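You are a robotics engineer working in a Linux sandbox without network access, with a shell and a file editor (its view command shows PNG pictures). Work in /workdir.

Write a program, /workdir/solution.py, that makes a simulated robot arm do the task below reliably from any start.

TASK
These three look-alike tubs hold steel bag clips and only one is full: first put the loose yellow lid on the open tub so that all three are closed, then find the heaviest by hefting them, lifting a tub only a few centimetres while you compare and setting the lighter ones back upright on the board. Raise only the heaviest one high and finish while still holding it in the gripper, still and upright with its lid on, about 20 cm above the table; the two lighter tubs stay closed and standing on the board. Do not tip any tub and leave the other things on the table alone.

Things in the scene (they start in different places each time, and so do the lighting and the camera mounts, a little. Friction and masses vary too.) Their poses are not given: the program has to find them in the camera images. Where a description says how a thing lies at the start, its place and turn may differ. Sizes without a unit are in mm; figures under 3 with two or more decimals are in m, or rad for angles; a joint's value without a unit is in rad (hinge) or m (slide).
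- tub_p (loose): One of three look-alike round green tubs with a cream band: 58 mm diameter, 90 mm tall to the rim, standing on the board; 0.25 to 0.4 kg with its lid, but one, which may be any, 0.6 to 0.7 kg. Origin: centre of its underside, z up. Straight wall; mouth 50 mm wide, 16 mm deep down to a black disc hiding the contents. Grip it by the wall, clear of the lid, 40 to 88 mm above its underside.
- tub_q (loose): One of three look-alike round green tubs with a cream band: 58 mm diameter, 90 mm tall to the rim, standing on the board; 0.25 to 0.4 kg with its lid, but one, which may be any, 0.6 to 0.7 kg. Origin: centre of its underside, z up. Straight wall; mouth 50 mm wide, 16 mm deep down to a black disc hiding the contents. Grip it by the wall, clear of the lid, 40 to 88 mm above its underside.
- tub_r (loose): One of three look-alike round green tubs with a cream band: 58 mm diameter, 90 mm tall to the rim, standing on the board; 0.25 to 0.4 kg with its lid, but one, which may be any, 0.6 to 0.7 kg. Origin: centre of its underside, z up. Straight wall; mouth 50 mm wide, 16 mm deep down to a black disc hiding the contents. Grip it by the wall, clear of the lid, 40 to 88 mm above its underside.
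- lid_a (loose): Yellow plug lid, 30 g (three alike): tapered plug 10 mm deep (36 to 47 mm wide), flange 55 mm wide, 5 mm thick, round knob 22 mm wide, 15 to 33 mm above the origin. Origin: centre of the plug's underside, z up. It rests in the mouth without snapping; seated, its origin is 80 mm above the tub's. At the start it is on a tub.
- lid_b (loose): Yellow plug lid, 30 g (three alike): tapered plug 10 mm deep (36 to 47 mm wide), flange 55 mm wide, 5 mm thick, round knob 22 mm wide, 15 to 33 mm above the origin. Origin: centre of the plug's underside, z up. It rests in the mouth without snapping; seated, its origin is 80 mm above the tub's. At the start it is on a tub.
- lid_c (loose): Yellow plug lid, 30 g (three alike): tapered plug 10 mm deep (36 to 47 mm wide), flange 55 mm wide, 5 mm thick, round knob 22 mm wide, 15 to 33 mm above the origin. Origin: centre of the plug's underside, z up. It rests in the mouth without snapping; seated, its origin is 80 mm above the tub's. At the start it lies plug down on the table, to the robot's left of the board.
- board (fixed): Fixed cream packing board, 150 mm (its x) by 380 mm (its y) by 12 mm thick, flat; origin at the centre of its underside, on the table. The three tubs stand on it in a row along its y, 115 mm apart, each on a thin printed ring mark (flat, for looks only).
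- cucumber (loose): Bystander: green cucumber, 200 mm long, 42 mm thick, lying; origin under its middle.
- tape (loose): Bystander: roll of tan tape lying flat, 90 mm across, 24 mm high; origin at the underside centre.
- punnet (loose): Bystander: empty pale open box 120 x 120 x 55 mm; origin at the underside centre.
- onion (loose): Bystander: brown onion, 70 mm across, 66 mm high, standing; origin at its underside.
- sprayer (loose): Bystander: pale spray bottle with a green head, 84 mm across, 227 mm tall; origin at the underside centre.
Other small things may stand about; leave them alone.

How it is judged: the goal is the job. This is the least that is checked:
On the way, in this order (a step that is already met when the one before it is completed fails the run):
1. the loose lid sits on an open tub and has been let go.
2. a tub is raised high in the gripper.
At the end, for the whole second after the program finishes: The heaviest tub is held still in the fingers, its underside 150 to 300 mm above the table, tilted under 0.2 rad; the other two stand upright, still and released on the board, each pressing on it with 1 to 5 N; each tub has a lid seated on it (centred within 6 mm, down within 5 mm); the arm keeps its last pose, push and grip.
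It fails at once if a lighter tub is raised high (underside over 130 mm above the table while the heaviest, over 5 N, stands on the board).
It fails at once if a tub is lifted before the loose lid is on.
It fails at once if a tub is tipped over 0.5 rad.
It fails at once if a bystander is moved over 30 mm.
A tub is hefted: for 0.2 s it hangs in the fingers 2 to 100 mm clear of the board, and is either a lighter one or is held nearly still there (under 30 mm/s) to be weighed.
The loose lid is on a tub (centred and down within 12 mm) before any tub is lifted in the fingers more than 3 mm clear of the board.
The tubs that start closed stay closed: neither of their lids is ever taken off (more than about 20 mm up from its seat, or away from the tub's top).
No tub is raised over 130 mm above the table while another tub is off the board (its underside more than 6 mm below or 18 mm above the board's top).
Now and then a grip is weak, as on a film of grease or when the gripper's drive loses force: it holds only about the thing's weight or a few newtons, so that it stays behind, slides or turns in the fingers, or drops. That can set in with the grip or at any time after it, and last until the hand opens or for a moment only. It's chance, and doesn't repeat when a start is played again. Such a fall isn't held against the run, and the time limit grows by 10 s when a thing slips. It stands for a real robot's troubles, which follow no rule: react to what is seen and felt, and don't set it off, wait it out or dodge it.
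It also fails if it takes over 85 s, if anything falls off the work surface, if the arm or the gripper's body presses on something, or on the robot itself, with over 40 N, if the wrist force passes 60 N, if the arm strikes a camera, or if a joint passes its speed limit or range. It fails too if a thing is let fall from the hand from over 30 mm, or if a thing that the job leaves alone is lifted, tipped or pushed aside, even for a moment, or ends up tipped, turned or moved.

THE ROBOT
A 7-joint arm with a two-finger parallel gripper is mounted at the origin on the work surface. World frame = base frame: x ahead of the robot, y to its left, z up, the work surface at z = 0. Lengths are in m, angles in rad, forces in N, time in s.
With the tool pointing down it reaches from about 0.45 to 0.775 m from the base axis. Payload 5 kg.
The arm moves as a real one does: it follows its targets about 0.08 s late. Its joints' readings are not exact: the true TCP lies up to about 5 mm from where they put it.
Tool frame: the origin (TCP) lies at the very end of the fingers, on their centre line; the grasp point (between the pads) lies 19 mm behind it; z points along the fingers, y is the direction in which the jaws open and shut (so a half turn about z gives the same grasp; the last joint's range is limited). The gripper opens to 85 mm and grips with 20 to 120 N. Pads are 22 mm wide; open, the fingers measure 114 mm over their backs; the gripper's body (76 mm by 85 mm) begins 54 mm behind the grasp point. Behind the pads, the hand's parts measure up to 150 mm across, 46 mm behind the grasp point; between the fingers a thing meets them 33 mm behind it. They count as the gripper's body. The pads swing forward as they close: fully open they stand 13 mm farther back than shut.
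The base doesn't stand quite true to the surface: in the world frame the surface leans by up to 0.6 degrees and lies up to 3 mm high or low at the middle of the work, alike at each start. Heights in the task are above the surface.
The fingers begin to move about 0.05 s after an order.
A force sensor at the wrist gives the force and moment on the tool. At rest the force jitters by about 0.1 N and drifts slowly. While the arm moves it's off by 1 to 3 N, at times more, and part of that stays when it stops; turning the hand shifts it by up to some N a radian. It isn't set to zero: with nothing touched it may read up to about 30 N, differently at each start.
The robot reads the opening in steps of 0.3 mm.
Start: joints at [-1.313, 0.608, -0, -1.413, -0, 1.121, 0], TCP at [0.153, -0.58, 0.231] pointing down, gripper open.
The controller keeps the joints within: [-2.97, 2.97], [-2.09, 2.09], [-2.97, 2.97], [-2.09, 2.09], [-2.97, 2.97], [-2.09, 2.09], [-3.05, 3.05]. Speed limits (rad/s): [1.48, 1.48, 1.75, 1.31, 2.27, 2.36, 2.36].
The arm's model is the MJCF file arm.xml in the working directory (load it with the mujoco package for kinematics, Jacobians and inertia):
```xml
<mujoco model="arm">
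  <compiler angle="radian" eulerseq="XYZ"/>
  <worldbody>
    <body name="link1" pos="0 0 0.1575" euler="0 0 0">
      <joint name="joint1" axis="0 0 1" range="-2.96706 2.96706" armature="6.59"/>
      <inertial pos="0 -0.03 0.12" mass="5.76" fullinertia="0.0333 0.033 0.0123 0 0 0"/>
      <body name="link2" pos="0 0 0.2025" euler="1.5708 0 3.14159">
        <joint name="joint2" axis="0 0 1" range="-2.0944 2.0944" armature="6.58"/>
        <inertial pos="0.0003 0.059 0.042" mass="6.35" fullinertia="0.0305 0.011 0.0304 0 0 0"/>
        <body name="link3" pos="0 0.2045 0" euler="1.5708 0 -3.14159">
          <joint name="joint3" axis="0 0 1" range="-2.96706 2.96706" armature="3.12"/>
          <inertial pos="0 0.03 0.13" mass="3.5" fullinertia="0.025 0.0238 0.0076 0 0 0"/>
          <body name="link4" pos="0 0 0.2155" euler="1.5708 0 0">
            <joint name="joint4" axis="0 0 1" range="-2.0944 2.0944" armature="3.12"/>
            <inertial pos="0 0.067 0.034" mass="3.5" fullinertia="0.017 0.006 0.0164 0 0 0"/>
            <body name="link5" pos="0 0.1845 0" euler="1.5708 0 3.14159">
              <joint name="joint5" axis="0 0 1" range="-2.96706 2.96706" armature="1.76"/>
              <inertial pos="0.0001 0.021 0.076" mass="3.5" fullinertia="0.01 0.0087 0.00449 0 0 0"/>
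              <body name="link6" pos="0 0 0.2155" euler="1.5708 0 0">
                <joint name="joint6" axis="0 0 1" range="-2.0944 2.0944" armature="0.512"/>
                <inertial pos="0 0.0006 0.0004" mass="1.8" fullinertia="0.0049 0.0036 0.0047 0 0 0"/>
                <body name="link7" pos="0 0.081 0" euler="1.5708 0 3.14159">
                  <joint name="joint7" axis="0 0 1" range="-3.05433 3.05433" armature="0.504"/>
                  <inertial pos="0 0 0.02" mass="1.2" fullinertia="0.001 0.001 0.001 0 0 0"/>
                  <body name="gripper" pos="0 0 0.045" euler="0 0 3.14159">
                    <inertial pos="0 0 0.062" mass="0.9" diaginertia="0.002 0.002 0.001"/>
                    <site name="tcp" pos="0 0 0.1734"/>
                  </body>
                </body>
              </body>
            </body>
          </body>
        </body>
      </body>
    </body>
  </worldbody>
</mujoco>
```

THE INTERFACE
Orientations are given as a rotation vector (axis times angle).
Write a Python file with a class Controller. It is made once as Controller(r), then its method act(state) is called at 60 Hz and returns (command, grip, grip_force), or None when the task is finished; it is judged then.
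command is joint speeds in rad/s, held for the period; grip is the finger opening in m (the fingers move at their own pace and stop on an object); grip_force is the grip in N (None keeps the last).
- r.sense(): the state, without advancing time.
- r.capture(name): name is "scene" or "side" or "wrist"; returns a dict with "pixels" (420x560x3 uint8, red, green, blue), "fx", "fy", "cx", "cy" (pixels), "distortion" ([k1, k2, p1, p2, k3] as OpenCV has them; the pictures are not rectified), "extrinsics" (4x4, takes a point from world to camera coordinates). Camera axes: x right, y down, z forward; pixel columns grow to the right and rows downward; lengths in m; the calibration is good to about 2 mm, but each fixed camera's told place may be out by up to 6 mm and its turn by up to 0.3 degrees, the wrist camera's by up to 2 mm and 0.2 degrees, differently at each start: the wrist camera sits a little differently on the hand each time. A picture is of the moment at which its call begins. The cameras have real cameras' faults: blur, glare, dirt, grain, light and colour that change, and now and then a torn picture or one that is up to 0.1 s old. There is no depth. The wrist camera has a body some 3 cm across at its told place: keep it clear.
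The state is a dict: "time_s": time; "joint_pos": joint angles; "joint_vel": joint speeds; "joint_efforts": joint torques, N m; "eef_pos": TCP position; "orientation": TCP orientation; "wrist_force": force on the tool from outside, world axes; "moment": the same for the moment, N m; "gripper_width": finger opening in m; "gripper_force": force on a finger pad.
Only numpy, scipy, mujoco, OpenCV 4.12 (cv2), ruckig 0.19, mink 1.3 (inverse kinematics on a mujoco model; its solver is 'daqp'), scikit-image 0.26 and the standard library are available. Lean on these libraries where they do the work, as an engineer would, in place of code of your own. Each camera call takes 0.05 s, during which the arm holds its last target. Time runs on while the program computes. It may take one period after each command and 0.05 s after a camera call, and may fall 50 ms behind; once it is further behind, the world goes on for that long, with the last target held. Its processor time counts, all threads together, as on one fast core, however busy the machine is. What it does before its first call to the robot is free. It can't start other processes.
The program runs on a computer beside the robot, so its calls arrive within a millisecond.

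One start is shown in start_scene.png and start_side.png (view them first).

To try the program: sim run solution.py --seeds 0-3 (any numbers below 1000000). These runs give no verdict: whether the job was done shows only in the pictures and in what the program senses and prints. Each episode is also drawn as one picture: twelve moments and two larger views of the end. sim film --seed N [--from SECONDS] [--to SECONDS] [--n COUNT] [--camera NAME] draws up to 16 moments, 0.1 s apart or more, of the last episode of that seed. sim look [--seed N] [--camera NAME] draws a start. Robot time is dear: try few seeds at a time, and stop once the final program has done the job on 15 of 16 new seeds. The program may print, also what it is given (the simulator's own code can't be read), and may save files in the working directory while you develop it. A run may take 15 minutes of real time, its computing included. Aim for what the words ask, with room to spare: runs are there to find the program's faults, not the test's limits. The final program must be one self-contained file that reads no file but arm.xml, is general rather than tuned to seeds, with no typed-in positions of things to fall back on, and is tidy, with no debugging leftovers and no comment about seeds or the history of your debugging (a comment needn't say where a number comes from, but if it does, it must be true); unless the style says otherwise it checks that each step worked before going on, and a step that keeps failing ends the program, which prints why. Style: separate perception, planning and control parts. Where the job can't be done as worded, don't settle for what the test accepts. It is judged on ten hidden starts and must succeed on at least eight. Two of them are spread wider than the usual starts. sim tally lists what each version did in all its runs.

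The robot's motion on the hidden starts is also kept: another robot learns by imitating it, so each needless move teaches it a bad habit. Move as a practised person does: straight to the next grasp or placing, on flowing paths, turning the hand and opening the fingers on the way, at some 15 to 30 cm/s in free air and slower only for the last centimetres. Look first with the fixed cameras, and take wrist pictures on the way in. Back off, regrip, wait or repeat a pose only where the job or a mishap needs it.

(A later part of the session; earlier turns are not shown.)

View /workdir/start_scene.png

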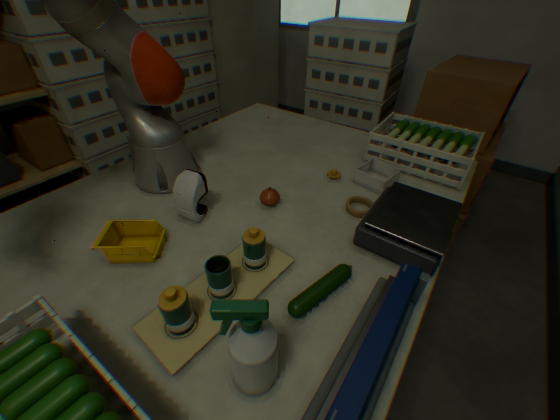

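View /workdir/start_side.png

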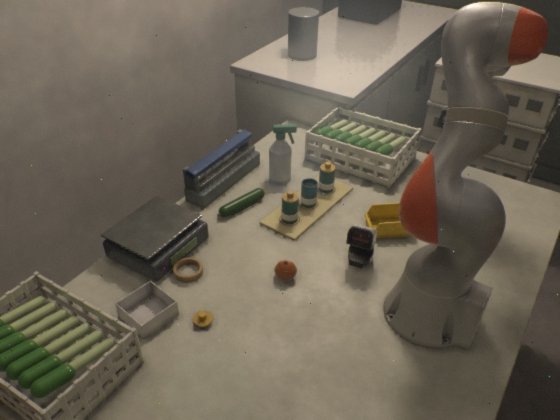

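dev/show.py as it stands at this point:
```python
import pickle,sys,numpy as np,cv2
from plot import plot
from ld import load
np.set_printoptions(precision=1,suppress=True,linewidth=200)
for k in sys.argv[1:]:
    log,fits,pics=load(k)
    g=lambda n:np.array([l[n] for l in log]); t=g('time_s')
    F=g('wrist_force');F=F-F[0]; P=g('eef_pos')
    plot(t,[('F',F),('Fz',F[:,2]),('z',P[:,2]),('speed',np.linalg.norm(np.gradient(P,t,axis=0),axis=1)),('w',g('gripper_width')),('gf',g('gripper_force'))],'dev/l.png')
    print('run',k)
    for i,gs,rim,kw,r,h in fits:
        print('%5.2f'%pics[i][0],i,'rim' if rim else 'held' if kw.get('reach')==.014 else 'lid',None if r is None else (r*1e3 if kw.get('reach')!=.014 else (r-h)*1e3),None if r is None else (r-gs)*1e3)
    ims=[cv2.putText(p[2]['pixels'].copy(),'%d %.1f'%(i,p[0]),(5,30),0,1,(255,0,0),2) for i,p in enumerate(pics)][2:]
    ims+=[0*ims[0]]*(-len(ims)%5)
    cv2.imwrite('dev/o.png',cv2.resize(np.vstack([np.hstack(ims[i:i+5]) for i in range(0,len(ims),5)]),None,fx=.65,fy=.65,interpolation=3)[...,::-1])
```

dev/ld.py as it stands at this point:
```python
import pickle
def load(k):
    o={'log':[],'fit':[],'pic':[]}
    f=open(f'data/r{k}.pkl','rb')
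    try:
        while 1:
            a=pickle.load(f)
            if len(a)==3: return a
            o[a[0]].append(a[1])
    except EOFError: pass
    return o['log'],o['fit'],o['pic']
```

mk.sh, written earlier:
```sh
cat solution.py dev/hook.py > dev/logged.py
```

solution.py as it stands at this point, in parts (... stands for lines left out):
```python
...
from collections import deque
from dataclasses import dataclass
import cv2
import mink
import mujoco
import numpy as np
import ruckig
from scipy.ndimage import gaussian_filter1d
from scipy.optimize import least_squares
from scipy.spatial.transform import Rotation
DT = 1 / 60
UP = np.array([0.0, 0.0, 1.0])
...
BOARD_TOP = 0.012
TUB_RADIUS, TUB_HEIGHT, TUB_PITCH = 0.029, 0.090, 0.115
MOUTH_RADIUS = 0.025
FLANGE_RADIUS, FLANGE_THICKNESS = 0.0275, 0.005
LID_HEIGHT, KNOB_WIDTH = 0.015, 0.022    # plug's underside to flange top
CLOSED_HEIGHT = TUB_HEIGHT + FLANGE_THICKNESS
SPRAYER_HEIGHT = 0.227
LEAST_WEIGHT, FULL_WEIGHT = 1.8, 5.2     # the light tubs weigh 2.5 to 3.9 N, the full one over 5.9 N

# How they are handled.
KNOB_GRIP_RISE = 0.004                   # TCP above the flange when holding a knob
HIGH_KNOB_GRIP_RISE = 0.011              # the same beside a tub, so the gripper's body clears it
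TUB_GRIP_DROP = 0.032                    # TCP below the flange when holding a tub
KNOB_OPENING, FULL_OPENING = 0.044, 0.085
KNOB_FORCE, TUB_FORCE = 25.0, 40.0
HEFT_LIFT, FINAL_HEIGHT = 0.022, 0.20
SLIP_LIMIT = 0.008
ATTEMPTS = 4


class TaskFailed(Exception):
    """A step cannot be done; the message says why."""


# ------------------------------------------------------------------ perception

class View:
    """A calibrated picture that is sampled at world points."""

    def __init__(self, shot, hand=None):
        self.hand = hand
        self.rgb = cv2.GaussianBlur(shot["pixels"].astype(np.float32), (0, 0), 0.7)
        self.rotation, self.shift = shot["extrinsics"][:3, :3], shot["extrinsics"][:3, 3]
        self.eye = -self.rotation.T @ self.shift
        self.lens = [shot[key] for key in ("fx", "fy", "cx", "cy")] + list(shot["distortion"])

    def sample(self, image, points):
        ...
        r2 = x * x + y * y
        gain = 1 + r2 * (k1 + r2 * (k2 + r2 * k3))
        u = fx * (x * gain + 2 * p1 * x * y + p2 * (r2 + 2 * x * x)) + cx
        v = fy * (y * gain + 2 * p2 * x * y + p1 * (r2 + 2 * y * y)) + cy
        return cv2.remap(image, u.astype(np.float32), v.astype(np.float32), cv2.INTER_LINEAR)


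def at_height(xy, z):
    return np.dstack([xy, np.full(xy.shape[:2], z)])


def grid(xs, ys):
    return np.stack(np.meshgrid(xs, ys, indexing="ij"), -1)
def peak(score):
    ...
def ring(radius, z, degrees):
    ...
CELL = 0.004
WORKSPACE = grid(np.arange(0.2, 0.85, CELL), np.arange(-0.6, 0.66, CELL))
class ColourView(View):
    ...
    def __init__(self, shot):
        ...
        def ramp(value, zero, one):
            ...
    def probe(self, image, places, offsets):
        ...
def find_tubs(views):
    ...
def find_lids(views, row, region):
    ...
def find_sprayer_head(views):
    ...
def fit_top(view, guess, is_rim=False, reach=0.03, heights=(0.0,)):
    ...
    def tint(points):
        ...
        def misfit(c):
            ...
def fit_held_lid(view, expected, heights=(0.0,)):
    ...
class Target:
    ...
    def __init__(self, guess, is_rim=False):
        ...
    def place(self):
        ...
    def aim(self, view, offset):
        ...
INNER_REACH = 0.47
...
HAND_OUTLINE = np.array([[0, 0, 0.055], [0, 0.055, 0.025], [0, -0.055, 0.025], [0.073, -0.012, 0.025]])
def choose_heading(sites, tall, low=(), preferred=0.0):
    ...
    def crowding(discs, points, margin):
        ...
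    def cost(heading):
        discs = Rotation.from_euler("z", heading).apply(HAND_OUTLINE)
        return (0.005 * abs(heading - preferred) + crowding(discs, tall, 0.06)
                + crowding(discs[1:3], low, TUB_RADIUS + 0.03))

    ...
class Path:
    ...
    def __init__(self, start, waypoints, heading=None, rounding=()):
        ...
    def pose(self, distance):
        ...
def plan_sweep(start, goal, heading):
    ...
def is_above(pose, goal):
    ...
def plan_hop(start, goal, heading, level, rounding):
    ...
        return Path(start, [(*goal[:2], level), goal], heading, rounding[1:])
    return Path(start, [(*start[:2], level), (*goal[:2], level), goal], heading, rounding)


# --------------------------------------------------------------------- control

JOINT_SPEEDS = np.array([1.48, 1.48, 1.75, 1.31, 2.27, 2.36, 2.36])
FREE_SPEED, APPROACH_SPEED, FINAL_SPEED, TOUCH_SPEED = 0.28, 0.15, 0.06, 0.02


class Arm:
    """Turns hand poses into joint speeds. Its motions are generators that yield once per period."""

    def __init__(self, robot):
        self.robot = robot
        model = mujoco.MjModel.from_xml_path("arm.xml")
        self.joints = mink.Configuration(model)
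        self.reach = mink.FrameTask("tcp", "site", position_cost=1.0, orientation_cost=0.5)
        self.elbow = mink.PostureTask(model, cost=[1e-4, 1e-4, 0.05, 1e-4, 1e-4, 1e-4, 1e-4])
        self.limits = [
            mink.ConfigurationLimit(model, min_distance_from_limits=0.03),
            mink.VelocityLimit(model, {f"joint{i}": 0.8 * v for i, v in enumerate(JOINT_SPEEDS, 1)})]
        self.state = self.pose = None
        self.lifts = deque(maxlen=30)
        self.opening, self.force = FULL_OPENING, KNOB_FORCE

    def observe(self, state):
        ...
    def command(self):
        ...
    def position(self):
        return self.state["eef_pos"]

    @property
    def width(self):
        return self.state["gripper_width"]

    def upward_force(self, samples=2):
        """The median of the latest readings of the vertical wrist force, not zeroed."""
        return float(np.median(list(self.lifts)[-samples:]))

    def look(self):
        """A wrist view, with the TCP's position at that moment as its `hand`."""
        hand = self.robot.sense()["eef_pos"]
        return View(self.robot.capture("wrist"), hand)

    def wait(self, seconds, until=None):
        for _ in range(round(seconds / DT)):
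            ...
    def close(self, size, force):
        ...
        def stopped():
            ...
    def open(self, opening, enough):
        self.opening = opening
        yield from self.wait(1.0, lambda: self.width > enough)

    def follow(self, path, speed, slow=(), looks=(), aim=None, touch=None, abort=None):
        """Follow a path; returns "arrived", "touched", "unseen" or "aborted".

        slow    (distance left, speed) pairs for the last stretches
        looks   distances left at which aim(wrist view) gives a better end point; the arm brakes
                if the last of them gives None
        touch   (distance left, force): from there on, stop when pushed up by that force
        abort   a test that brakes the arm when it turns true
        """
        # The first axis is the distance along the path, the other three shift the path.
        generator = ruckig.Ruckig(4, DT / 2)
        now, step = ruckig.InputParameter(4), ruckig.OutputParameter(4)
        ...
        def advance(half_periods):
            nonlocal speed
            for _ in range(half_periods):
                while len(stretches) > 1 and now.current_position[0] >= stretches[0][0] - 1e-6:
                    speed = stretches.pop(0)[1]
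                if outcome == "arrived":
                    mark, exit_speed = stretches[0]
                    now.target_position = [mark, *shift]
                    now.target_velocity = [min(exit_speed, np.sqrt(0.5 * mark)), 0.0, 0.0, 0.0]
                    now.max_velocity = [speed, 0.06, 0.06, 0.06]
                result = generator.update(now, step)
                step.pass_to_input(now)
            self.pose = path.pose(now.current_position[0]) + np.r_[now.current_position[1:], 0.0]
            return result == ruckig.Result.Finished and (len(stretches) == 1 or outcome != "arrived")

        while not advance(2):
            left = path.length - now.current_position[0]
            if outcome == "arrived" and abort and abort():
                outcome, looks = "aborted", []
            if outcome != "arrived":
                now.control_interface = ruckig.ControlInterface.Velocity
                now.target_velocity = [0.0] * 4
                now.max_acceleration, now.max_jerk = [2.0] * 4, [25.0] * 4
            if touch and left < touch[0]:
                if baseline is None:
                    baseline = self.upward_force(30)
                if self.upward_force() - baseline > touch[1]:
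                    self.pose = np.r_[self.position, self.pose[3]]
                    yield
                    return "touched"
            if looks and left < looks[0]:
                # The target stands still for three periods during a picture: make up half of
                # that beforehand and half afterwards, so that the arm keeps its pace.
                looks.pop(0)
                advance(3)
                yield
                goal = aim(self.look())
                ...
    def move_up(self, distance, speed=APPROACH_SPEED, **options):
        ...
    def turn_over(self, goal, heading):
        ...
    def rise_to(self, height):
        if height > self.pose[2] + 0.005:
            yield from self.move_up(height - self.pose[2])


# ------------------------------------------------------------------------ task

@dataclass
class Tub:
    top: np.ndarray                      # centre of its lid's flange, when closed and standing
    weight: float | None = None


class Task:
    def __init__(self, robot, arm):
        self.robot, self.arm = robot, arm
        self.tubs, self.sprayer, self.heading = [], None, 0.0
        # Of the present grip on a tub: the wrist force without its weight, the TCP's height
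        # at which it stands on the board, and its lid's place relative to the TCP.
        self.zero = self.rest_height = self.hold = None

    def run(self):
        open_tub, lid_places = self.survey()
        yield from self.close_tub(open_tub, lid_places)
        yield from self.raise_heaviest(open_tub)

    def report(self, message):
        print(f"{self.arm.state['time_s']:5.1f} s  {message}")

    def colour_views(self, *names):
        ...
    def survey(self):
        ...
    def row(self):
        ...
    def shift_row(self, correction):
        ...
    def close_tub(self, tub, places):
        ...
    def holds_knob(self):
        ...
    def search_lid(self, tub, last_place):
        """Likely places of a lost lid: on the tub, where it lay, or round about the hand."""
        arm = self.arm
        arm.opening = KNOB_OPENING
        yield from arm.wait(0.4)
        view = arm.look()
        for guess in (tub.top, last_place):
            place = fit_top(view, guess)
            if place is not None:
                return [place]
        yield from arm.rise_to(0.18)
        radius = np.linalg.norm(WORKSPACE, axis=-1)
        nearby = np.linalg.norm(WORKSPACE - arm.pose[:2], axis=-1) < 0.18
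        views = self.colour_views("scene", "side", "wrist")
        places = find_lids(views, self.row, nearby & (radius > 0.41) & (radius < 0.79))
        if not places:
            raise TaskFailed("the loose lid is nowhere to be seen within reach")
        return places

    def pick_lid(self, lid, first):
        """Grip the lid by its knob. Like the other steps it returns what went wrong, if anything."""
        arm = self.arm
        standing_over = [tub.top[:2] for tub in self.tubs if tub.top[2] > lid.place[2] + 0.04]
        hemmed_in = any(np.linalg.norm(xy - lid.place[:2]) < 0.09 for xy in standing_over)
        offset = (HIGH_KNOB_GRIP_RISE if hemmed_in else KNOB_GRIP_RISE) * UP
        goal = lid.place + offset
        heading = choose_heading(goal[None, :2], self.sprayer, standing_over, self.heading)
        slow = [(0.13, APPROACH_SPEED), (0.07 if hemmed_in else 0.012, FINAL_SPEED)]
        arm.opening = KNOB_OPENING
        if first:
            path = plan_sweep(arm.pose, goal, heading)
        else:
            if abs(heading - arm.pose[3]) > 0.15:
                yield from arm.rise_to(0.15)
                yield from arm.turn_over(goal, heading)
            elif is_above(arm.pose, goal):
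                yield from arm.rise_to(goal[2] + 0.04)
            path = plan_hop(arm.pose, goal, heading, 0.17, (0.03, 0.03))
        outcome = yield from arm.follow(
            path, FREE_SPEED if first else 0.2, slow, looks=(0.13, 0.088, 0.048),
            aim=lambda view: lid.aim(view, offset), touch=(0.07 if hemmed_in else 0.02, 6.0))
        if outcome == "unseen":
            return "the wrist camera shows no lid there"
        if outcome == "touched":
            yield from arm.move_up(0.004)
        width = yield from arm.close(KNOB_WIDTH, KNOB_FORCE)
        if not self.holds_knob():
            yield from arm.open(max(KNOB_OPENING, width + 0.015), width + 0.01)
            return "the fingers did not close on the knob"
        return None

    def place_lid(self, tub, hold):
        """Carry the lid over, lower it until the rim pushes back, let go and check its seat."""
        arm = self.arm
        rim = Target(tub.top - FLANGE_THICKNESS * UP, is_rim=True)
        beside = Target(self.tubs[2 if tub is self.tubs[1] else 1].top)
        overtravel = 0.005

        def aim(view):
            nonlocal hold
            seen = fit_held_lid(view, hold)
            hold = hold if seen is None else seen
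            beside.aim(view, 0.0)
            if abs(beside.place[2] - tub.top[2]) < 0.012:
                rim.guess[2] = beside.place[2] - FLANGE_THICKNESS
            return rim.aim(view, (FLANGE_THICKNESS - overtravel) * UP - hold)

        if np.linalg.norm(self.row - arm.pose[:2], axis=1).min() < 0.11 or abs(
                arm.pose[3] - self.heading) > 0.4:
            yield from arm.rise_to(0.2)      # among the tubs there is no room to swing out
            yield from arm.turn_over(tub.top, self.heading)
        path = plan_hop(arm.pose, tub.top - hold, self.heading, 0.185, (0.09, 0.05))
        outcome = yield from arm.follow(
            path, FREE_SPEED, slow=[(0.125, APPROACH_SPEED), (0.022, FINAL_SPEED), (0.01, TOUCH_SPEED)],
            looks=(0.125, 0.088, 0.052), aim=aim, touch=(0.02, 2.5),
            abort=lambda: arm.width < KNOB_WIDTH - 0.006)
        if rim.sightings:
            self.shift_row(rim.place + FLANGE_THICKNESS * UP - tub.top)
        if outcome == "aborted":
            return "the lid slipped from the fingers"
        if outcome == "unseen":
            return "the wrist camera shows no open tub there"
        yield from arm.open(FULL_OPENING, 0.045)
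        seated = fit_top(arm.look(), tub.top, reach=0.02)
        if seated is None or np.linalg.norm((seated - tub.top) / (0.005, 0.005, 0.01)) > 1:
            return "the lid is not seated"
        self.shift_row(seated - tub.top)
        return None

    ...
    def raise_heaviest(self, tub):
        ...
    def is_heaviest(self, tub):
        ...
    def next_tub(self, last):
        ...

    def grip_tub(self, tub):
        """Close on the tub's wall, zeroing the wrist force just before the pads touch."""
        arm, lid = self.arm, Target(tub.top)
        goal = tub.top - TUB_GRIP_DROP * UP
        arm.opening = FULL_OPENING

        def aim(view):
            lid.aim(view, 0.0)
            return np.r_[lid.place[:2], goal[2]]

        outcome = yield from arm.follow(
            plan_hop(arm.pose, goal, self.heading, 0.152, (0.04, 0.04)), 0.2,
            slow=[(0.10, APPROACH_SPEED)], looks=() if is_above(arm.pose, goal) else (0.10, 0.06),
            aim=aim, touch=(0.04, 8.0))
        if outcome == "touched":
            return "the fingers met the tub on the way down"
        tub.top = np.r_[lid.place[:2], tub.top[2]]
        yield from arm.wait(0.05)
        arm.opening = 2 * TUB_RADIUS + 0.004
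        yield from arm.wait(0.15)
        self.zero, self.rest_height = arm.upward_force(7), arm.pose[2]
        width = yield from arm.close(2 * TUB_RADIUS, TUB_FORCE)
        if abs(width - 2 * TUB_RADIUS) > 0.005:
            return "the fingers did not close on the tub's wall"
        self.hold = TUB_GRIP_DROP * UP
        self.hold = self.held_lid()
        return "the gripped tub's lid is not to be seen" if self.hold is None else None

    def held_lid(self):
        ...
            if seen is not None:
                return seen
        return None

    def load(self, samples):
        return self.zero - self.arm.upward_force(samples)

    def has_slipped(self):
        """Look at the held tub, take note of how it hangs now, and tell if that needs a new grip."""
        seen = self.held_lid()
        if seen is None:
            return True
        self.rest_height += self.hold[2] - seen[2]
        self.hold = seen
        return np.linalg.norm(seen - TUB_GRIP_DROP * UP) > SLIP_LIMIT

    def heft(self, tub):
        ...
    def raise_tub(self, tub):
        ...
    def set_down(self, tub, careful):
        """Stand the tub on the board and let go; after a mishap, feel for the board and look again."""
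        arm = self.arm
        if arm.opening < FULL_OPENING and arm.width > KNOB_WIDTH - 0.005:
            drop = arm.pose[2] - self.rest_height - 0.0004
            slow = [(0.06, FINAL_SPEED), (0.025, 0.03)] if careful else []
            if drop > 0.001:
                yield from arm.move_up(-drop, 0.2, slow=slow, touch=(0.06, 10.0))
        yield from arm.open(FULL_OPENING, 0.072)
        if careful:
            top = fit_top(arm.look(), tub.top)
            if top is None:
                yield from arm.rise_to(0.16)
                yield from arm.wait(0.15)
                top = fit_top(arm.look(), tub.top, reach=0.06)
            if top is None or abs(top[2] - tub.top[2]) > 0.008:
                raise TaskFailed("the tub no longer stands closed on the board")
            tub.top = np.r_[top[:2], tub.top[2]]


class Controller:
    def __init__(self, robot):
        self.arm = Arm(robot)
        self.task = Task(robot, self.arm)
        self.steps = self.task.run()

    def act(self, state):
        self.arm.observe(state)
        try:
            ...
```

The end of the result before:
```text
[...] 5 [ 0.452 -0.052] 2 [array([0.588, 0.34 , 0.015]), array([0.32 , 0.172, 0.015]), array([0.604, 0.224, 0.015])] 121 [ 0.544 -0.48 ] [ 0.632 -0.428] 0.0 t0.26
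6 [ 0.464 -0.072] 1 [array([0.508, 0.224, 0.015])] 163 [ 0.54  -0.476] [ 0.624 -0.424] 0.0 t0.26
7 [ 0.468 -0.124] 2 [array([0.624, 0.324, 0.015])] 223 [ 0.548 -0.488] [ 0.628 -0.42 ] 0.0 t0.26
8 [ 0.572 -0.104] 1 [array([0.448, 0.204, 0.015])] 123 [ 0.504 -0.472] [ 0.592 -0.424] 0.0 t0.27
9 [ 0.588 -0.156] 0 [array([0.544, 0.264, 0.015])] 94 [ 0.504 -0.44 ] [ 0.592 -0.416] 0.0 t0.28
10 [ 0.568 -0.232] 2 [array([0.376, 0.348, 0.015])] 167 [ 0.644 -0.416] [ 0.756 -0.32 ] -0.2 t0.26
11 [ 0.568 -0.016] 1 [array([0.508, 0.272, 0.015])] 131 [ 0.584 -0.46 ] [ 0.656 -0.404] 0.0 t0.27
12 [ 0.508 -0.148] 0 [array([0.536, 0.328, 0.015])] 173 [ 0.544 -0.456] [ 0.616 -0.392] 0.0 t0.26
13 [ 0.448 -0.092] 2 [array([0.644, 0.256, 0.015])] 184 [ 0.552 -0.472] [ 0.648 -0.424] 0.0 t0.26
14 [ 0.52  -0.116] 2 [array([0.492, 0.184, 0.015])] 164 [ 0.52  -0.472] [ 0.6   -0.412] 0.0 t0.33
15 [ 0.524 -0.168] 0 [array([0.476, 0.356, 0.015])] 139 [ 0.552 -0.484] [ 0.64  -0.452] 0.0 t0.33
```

```bash
cd /workdir; sh dev/mk.sh; sim run dev/logged.py --seeds 2-4; python dev/show.py 2 3 4
```

View /workdir/dev/l.png

View /workdir/dev/o.png

```text
seed 2: ran (17.67 s, 0.23 s of it while the program computed)
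  peaks (forces smoothed over 0.04 s; joint_speed as a share of its limit): {'wrist_N': 27.4, 'joint_speed': 0.58}
  printed:
    log 2
      8.9 s  the lid is on
     11.0 s  tub 3 weighs 3.62 N
     14.8 s  tub 2 weighs 6.71 N
     16.3 s  holding the heaviest tub
seed 3: ran (22.57 s, 0.17 s of it while the program computed)
  peaks (forces smoothed over 0.04 s; joint_speed as a share of its limit): {'wrist_N': 23.73, 'joint_speed': 0.41}
  printed:
    log 3
     10.0 s  the lid is on
     12.0 s  tub 1 weighs 2.79 N
     15.9 s  tub 2 weighs 3.04 N
     19.7 s  tub 3 weighs 6.29 N
     21.2 s  holding the heaviest tub
seed 4: ran (21.89 s, 0.24 s of it while the program computed)
  peaks (forces smoothed over 0.04 s; joint_speed as a share of its limit): {'wrist_N': 25.52, 'joint_speed': 0.44}
  printed:
    log 4
      9.4 s  the lid is on
     11.4 s  tub 3 weighs 3.67 N
     15.2 s  tub 2 weighs 3.51 N
     19.0 s  tub 1 weighs 6.68 N
     20.5 s  holding the heaviest tub
seed 2 drawn, picture: /workdir/pics/film_26_2.png
seed 3 drawn, picture: /workdir/pics/film_26_3.png
seed 4 drawn, picture: /workdir/pics/film_26_4.png
3 run
run 2
 4.37 2 lid [586.7 343.   12.8] [-1.3  3.  -2.2]
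 4.65 3 lid [586.7 342.6  12.8] [-1.3  2.6 -2.2]
 4.92 4 lid [586.3 342.7  12.1] [-1.7  2.7 -2.9]
 7.55 5 held [ 3.6 12.1 -4.7] [ 3.6 12.1 -0.7]
 7.55 5 lid [440.2 -62.7  97.5] [-11.8 -10.7  -7.3]
 7.55 5 rim [456.5  56.4  92.5] [-12.8  -5.3   0. ]
 7.80 6 held [-0.6  0.2 -3.3] [ -4.2 -11.9   1.5]
 7.80 6 lid [441.8 -59.3 100.1] [-10.2  -7.3  -4.6]
 7.80 6 rim [457.4  58.   95.1] [-11.8  -3.7   0. ]
 8.03 7 held [-0.3  0.5 -4. ] [ 0.3  0.3 -0.7]
 8.03 7 lid [442.2 -57.9 101.9] [-9.8 -5.9 -2.9]
 8.03 7 rim [457.4  58.8  95.1] [-11.9  -2.9   0. ]
 8.95 8 lid [457.   58.2 102.5] [-0.4  0.2  2.4]
10.05 9 held [ 0.2  0.1 33. ] [0.2 0.1 1. ]
10.97 10 held [ 0.2  0.2 32.9] [ 0.   0.1 -0.1]
12.60 11 lid [441.4 -56.5 101.3] [ 1.7 -1.  -1.2]
12.87 12 lid [441.3 -56.  102.4] [ 1.5 -0.5 -0.1]
13.90 13 held [-0.6  0.7 32.7] [-0.6  0.7  0.7]
14.82 14 held [-0.6  0.7 32.5] [ 0.   0.  -0.2]
16.32 15 held [-0.7  0.8 32.4] [-0.1  0.  -0.1]
run 3
 4.16 2 lid [468.9 322.1  15.9] [ 0.9 10.1  0.9]
 4.42 3 lid [468.9 322.2  15.2] [ 0.9 10.2  0.2]
 4.69 4 lid [468.9 322.1  14.5] [ 0.9 10.1 -0.5]
 8.32 5 held [-1.5  0.7 -8.3] [-1.5  0.7 -4.3]
 8.32 5 lid [ 476.6 -151.5  109.1] [0.6 4.5 1.9]
 8.32 5 rim [ 464.1 -264.8  104.1] [5.3 4.9 0. ]
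 8.57 6 held [-0.4  0.6 -6.7] [ 1.1 -0.1  1.6]
 8.57 6 lid [ 475.9 -151.4  108. ] [-0.1  4.6  0.8]
 8.57 6 rim [ 462.7 -265.4  103. ] [4.  4.3 0. ]
 8.82 7 held [ 0.3  0.8 -5.9] [0.7 0.2 0.8]
 8.82 7 lid [ 474.6 -149.9  104.9] [-1.4  6.1 -2.3]
 8.82 7 rim [ 461.9 -265.5  103. ] [3.2 4.2 0. ]
 9.97 8 lid [ 460.7 -265.2  104.3] [-2.   0.2 -3.7]
11.09 9 held [-0.   1.2 33.1] [-0.   1.2  1.1]
12.01 10 held [-0.   1.2 33. ] [-0.  -0.  -0.1]
13.62 11 lid [ 475.9 -150.9  106.3] [-2.1  0.6  2. ]
13.89 12 lid [ 476.1 -150.8  105.2] [-1.9  0.7  0.9]
14.96 13 held [-0.5  0.7 32.7] [-0.5  0.7  0.7]
15.88 14 held [-0.5  0.7 32.7] [ 0. -0. -0.]
17.51 15 lid [490.6 -36.2 104.3] [-4.7  1.6  0. ]
17.77 16 lid [490.3 -31.6  99.5] [-4.9  6.2 -4.7]
18.81 17 held [ 0.3  0.1 32.5] [0.3 0.1 0.5]
19.73 18 held [ 0.3  0.1 32.1] [-0.   0.  -0.4]
21.23 19 held [ 0.2  0.1 32.1] [-0. -0. -0.]
run 4
 4.36 2 lid [571.7 343.   12. ] [ 7.7  3.  -3. ]
 4.62 3 lid [571.8 342.4  12.1] [ 7.8  2.4 -2.9]
 4.89 4 lid [571.9 341.5  11.7] [ 7.9  1.5 -3.3]
 7.97 5 held [-0.2 -2.1 -3.7] [-0.2 -2.1  0.3]
 7.97 5 lid None None
 7.97 5 rim None None
 8.21 6 held [-0.  -2.6 -6.2] [ 0.1 -0.5 -2.5]
 8.21 6 lid None None
 8.21 6 rim None None
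 8.46 7 held [-0.2 -1.1 -3.2] [-0.1  1.4  3. ]
 8.46 7 lid None None
 8.46 7 rim [594.3 -87.7  99. ] [ 6.3 -2.4  0. ]
 9.43 8 lid [594.8 -87.7 105.3] [ 0.5 -0.   1.3]
10.53 9 held [-0.4 -0.7 30.5] [-0.4 -0.7 -1.5]
11.44 10 held [-0.2 -0.3 28.9] [ 0.2  0.4 -1.5]
13.01 11 lid [ 606.2 -210.8  104.1] [ 3.4 -8.3 -1.2]
13.28 12 lid [ 604.7 -203.1  103.9] [ 1.9 -0.7 -1.4]
14.31 13 held [-0.9 -0.5 31.3] [-0.9 -0.5 -0.7]
15.22 14 held [-0.9 -0.5 31.1] [ 0.   0.  -0.1]
16.82 15 lid [ 616.2 -319.6  102. ] [ 5.5 -2.4 -3.3]
17.09 16 lid [ 615.  -318.5  103.6] [ 4.3 -1.3 -1.7]
18.12 17 held [-1.  -0.6 31.2] [-1.  -0.6 -0.8]
19.04 18 held [-0.9 -0.5 31.1] [ 0.  0. -0.]
20.54 19 held [-1.1 -0.4 31.5] [-0.2  0.1  0.3]
```

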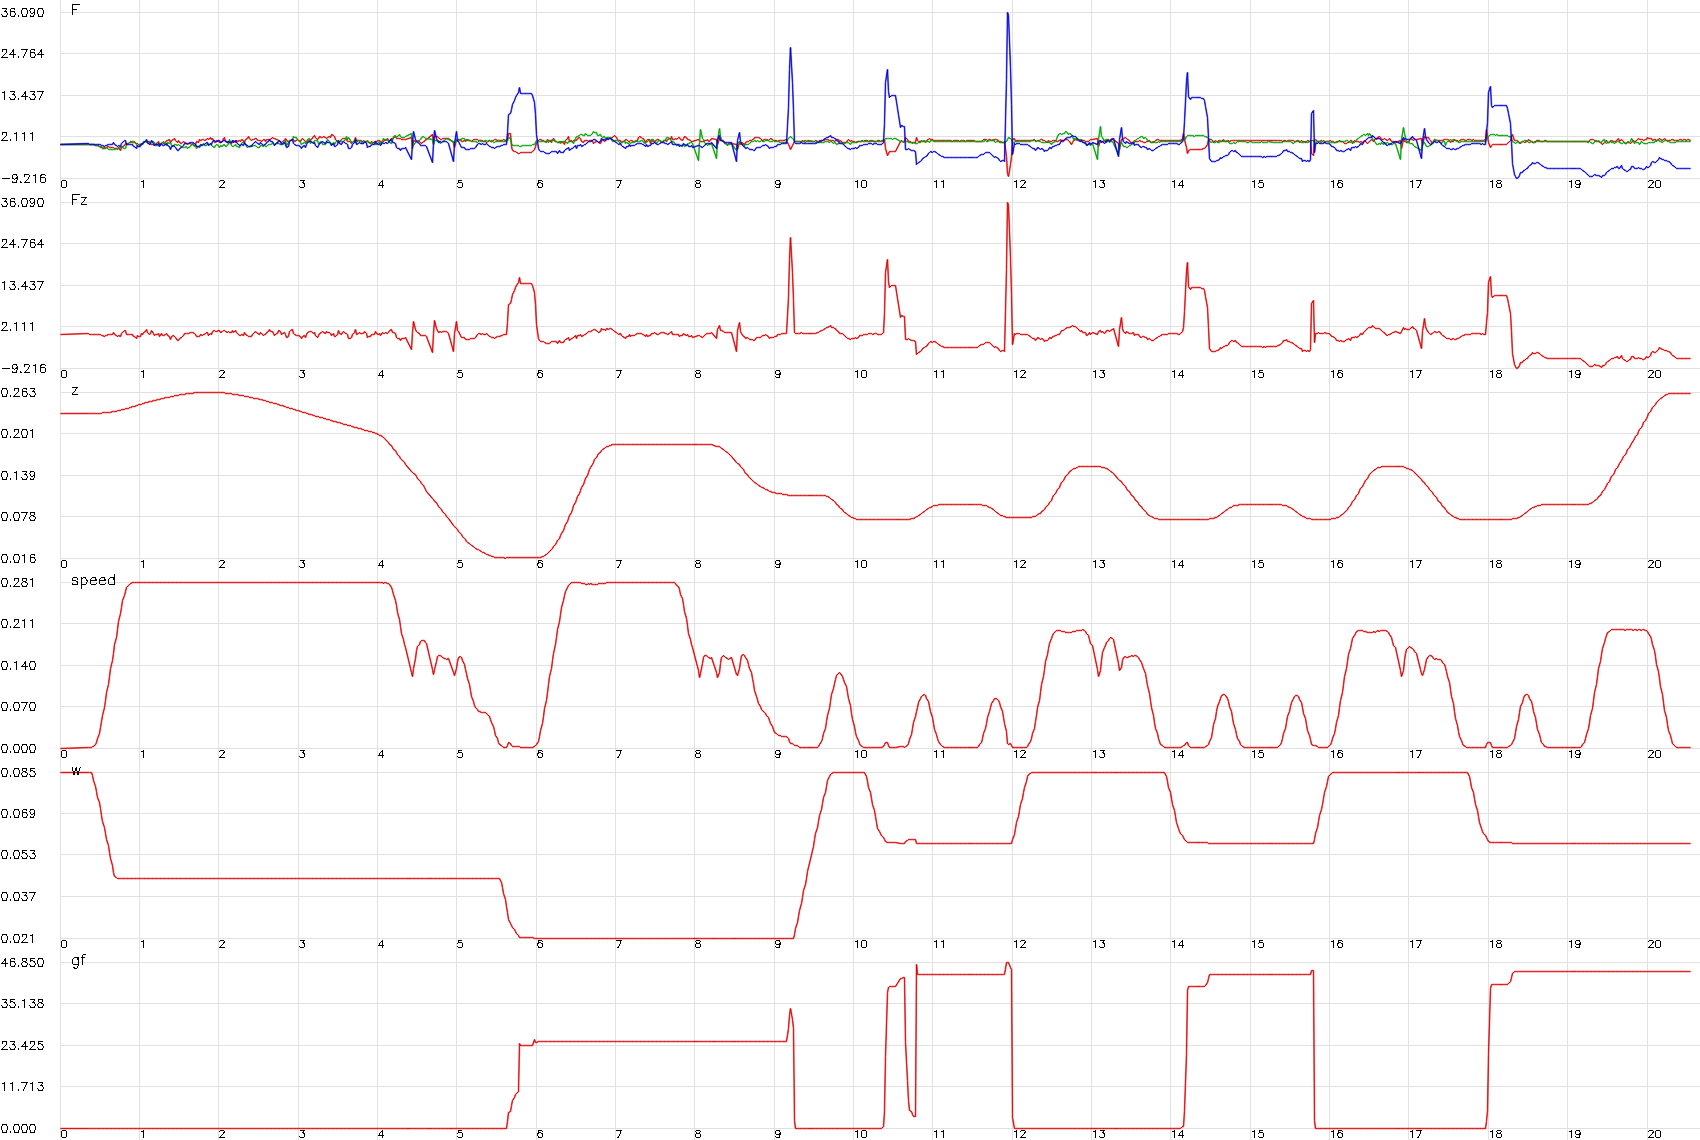

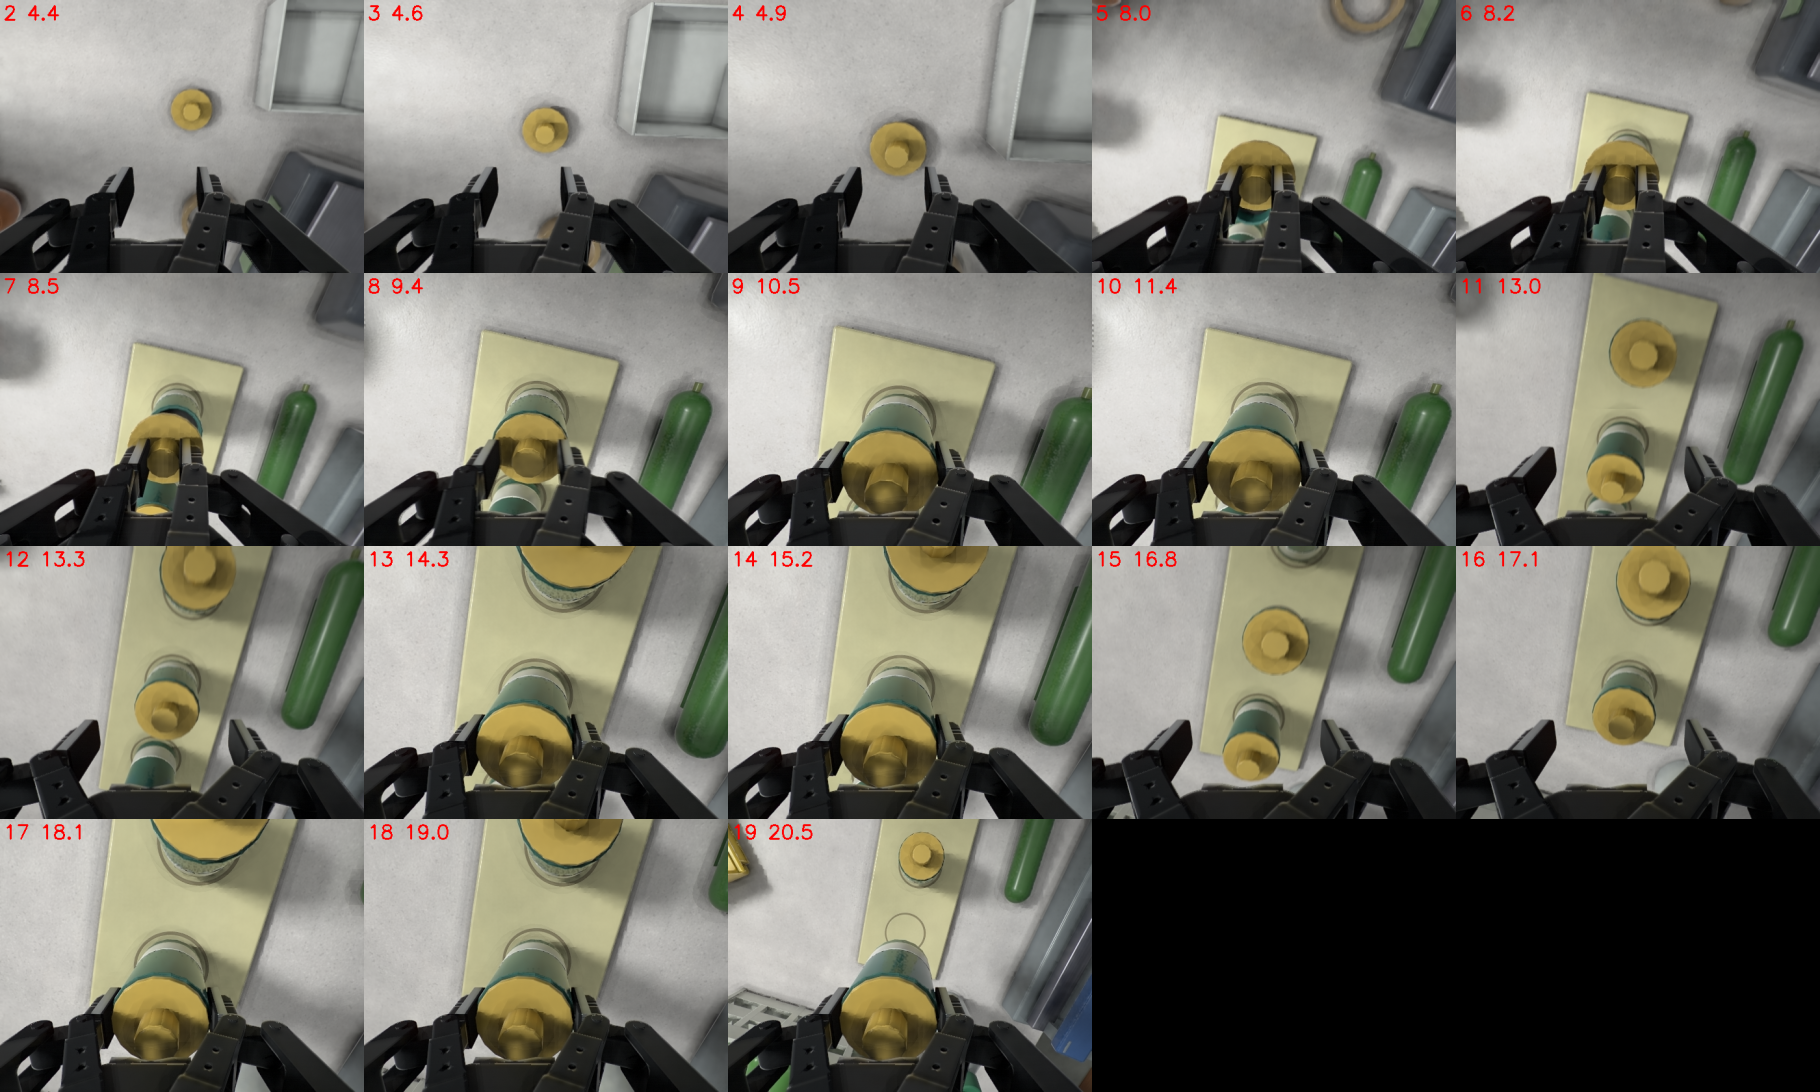

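```bash
cd /workdir; cat > dev/st.py <<'E'
from ld import load
import numpy as np
np.set_printoptions(precision=1,suppress=True,linewidth=200)
for k in (2,3,4):
    log,fits,pics=load(k); o={}
    for i,gs,rim,kw,r,h in fits:
        E=pics[i][2]['extrinsics']; o[i]=(E[:3,:3]@h+E[:3,3])*1e3
    m=np.median(list(o.values()),0); print(k,m,{i:v-m for i,v in o.items() if np.linalg.norm(v-m)>.5})
    t=np.array([l['time_s'] for l in log]); d=np.diff(t); print(np.c_[t[:-1],d*1e3][d>.07].ravel())
E
python dev/st.py
```

```text
2 [-12.   29.1 157.5] {4: array([-0.1, -2.9,  9.6]), 5: array([11.5,  4.6,  1.4])}
[  0. 350.]
3 [-12.   29.1 157.5] {3: array([-6. , -3.2, 10.2])}
[  0.  291.7]
4 [-12.   29.1 157.5] {2: array([  4.8, -10. ,   8.6]), 3: array([ 4.7, -6.4, 11.1]), 15: array([-3.8, 12.5,  3.8]), 16: array([-0.2,  4.1,  5.5])}
[  0.  358.3]
```

```bash
cd /workdir; cat dev/edlib.py - > dev/ed2.py <<'E'
rep('''    """A calibrated picture that is sampled at world points."""

    def __init__(self, shot, hand=None):
        self.hand = hand
''','''    """A calibrated picture that is sampled at world points."""

    def __init__(self, shot):
''')
rep('''def at_height(''','''class WristCamera:
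    """Gives views whose `hand` is the TCP's position at the moment the picture shows."""

    def __init__(self, robot):
        self.robot = robot
        extrinsics = robot.capture("wrist")["extrinsics"]
        self.tcp = extrinsics[:3] @ np.r_[robot.sense()["eef_pos"], 1.0]

    def look(self):
        view = View(self.robot.capture("wrist"))
        view.hand = view.rotation.T @ (self.tcp - view.shift)
        return view


def at_height(''')
between("    def look(self):\n        \"\"\"A wrist view","    def wait(","")
rep('''    def __init__(self, robot):
        self.robot = robot
        model =''','''    def __init__(self):
        model =''')
rep("self.arm = Arm(robot)","self.arm = Arm()")
rep("goal = aim(self.look())","goal = aim()")
rep("at which aim(wrist view) gives a better end point; the arm brakes\n                if the last of them gives None","at which aim() takes a picture and gives a better end point;\n                the arm brakes if the last of them gives None")
s=s.replace("arm.look()","self.camera.look()").replace("self.self.camera","self.camera")
rep("aim=lambda view: lid.aim(view, offset), touch","aim=lambda: lid.aim(self.camera.look(), offset),\n            touch")
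rep('''        def aim(view):
            nonlocal hold
''','''        def aim():
            nonlocal hold
            view = self.camera.look()
''')
rep('''        def aim(view):
            lid.aim(view, 0.0)
''','''        lid.sightings.append(tub.top)    # already measured from the row, so it has a vote

        def aim():
            lid.aim(self.camera.look(), 0.0)
''')
rep("        arm.opening = FULL_OPENING\n\n        lid.sightings","        arm.opening = FULL_OPENING\n        lid.sightings")
rep("        self.robot, self.arm = robot, arm\n","        self.robot, self.arm, self.camera = robot, arm, None\n")
rep("    def run(self):\n","    def run(self):\n        self.camera = WristCamera(self.robot)\n")
rep("KNOB_GRIP_RISE = 0.004 ","KNOB_GRIP_RISE = 0.006 ")
rep("0.005 * abs(heading","0.012 * abs(heading")
rep("0.28, 0.15, 0.06, 0.02","0.28, 0.15, 0.06, 0.014")
rep("self.upward_force() - baseline","self.upward_force(1) - baseline")
rep("samples=2)","samples)")
rep("self.pose = np.r_[self.position, self.pose[3]]","self.pose = np.r_[self.position + 0.0003 * UP, self.pose[3]]")
rep("(0.022, FINAL_SPEED), (0.01, TOUCH_SPEED)]","(0.022, FINAL_SPEED), (0.009, TOUCH_SPEED)]")
rep("HEFT_LIFT, FINAL_HEIGHT = 0.022, 0.20\nSLIP_LIMIT = 0.008","HEFT_LIFT, FINAL_HEIGHT = 0.020, 0.20\nSLIGHT_SLIP, SLIP_LIMIT = 0.0025, 0.009")
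rep('''    def upward_force(''','''    @property
    def grip_is_weak(self):
        return self.state["gripper_force"] < 0.4 * self.force

    def upward_force(''')
between("        radius = np.linalg.norm(WORKSPACE, axis=-1)\n        nearby","        views = self.colour_views(\"scene\", \"side\", \"wrist\")",'''        radius = np.linalg.norm(WORKSPACE, axis=-1)
        carried = np.linspace(last_place[:2], arm.pose[:2], 10)
        nearby = np.linalg.norm(WORKSPACE[:, :, None] - carried, axis=-1).min(-1) < 0.14
''')
rep("or round about the hand.","or near the way it was carried.")
between("    def has_slipped(self):","        yield from arm.open(FULL_OPENING, 0.072)",'''    def slip(self):
        """How far the held tub has moved since the last look; infinite if it needs a new grip."""
        seen = self.held_lid()
        if seen is None:
            return np.inf
        moved, self.hold = seen - self.hold, seen
        self.rest_height -= moved[2]
        secure = np.linalg.norm(seen - TUB_GRIP_DROP * UP) < SLIP_LIMIT and not self.arm.grip_is_weak
        return np.linalg.norm(moved) if secure else np.inf

    def heft(self, tub):
        yield from self.arm.move_up(HEFT_LIFT)
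        yield from self.arm.wait(0.35)
        weight, slip = self.load(13), self.slip()
        if weight < LEAST_WEIGHT or slip > SLIP_LIMIT:
            return "the tub slipped while it was hefted"
        tub.weight = weight
        self.report(f"tub {self.tubs.index(tub) + 1} weighs {weight:.2f} N")
        if slip > SLIGHT_SLIP and self.is_heaviest(tub):
            return "the grip gave a little, too much to raise the tub with it"
        return None

    def raise_tub(self, tub):
        arm = self.arm
        rise = self.rest_height + FINAL_HEIGHT - BOARD_TOP - arm.pose[2]
        outcome = yield from arm.move_up(
            rise, 0.2, abort=lambda: arm.grip_is_weak or self.load(5) < 0.3 * tub.weight)
        if outcome == "arrived":
            yield from arm.wait(0.2)
            carried, slip = self.load(7), self.slip()
            if SLIGHT_SLIP < slip < SLIP_LIMIT:      # it moved on the way: see if it still does
                yield from arm.wait(0.2)
                slip = 2 * self.slip()
            if abs(carried - tub.weight) < 1.5 and slip < SLIGHT_SLIP:
                return None
        return "the tub slipped while it was raised"

    def set_down(self, tub, careful):
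        """Stand the tub on the board and let go; after a mishap, feel for the board and look again."""
        arm = self.arm

        def empty():
            return arm.width < KNOB_WIDTH - 0.005

        if arm.opening < FULL_OPENING and not empty() and arm.pose[2] > self.rest_height + 0.002:
            slow = [(0.045, FINAL_SPEED), (0.022, 0.02)] if careful else [(0.002, TOUCH_SPEED)]
            yield from arm.move_up(self.rest_height + 0.0006 - arm.pose[2], 0.25, slow=slow,
                                   touch=(0.045, 9.0), abort=empty)
''')
rep("@dataclass\n","@dataclass(eq=False)\n")
open('solution.py','w').write(s)
E
python dev/ed2.py; sed -i 's/view.hand))/getattr(view,"hand",None)))/' dev/hook.py
cat > dev/depth.py <<'E'

def _probe(self,tub):
    arm=self.arm
    yield from arm.follow(Path(arm.pose,[tub.top-0.032*UP]),.15)
    arm.opening=.063
    yield from arm.wait(.5)
    o=yield from arm.move_up(-.028,.014,touch=(.027,4.))
    print(o,'flange above tcp',tub.top[2]-arm.pose[2],arm.width)
Task.raise_heaviest=_probe
E
cat solution.py dev/hook.py dev/depth.py > dev/inj.py; sim run dev/inj.py --seeds 5
```

```text
seed 5: ran (13.54 s, 0.14 s of it while the program computed)
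  peaks (forces smoothed over 0.04 s; joint_speed as a share of its limit): {'wrist_N': 11.69, 'joint_speed': 0.4}
  printed:
    log 5
      9.8 s  the lid is on
    touched flange above tcp 0.048691072869618386 0.062901
seed 5 drawn, picture: /workdir/pics/film_27_5.png
1 run
```

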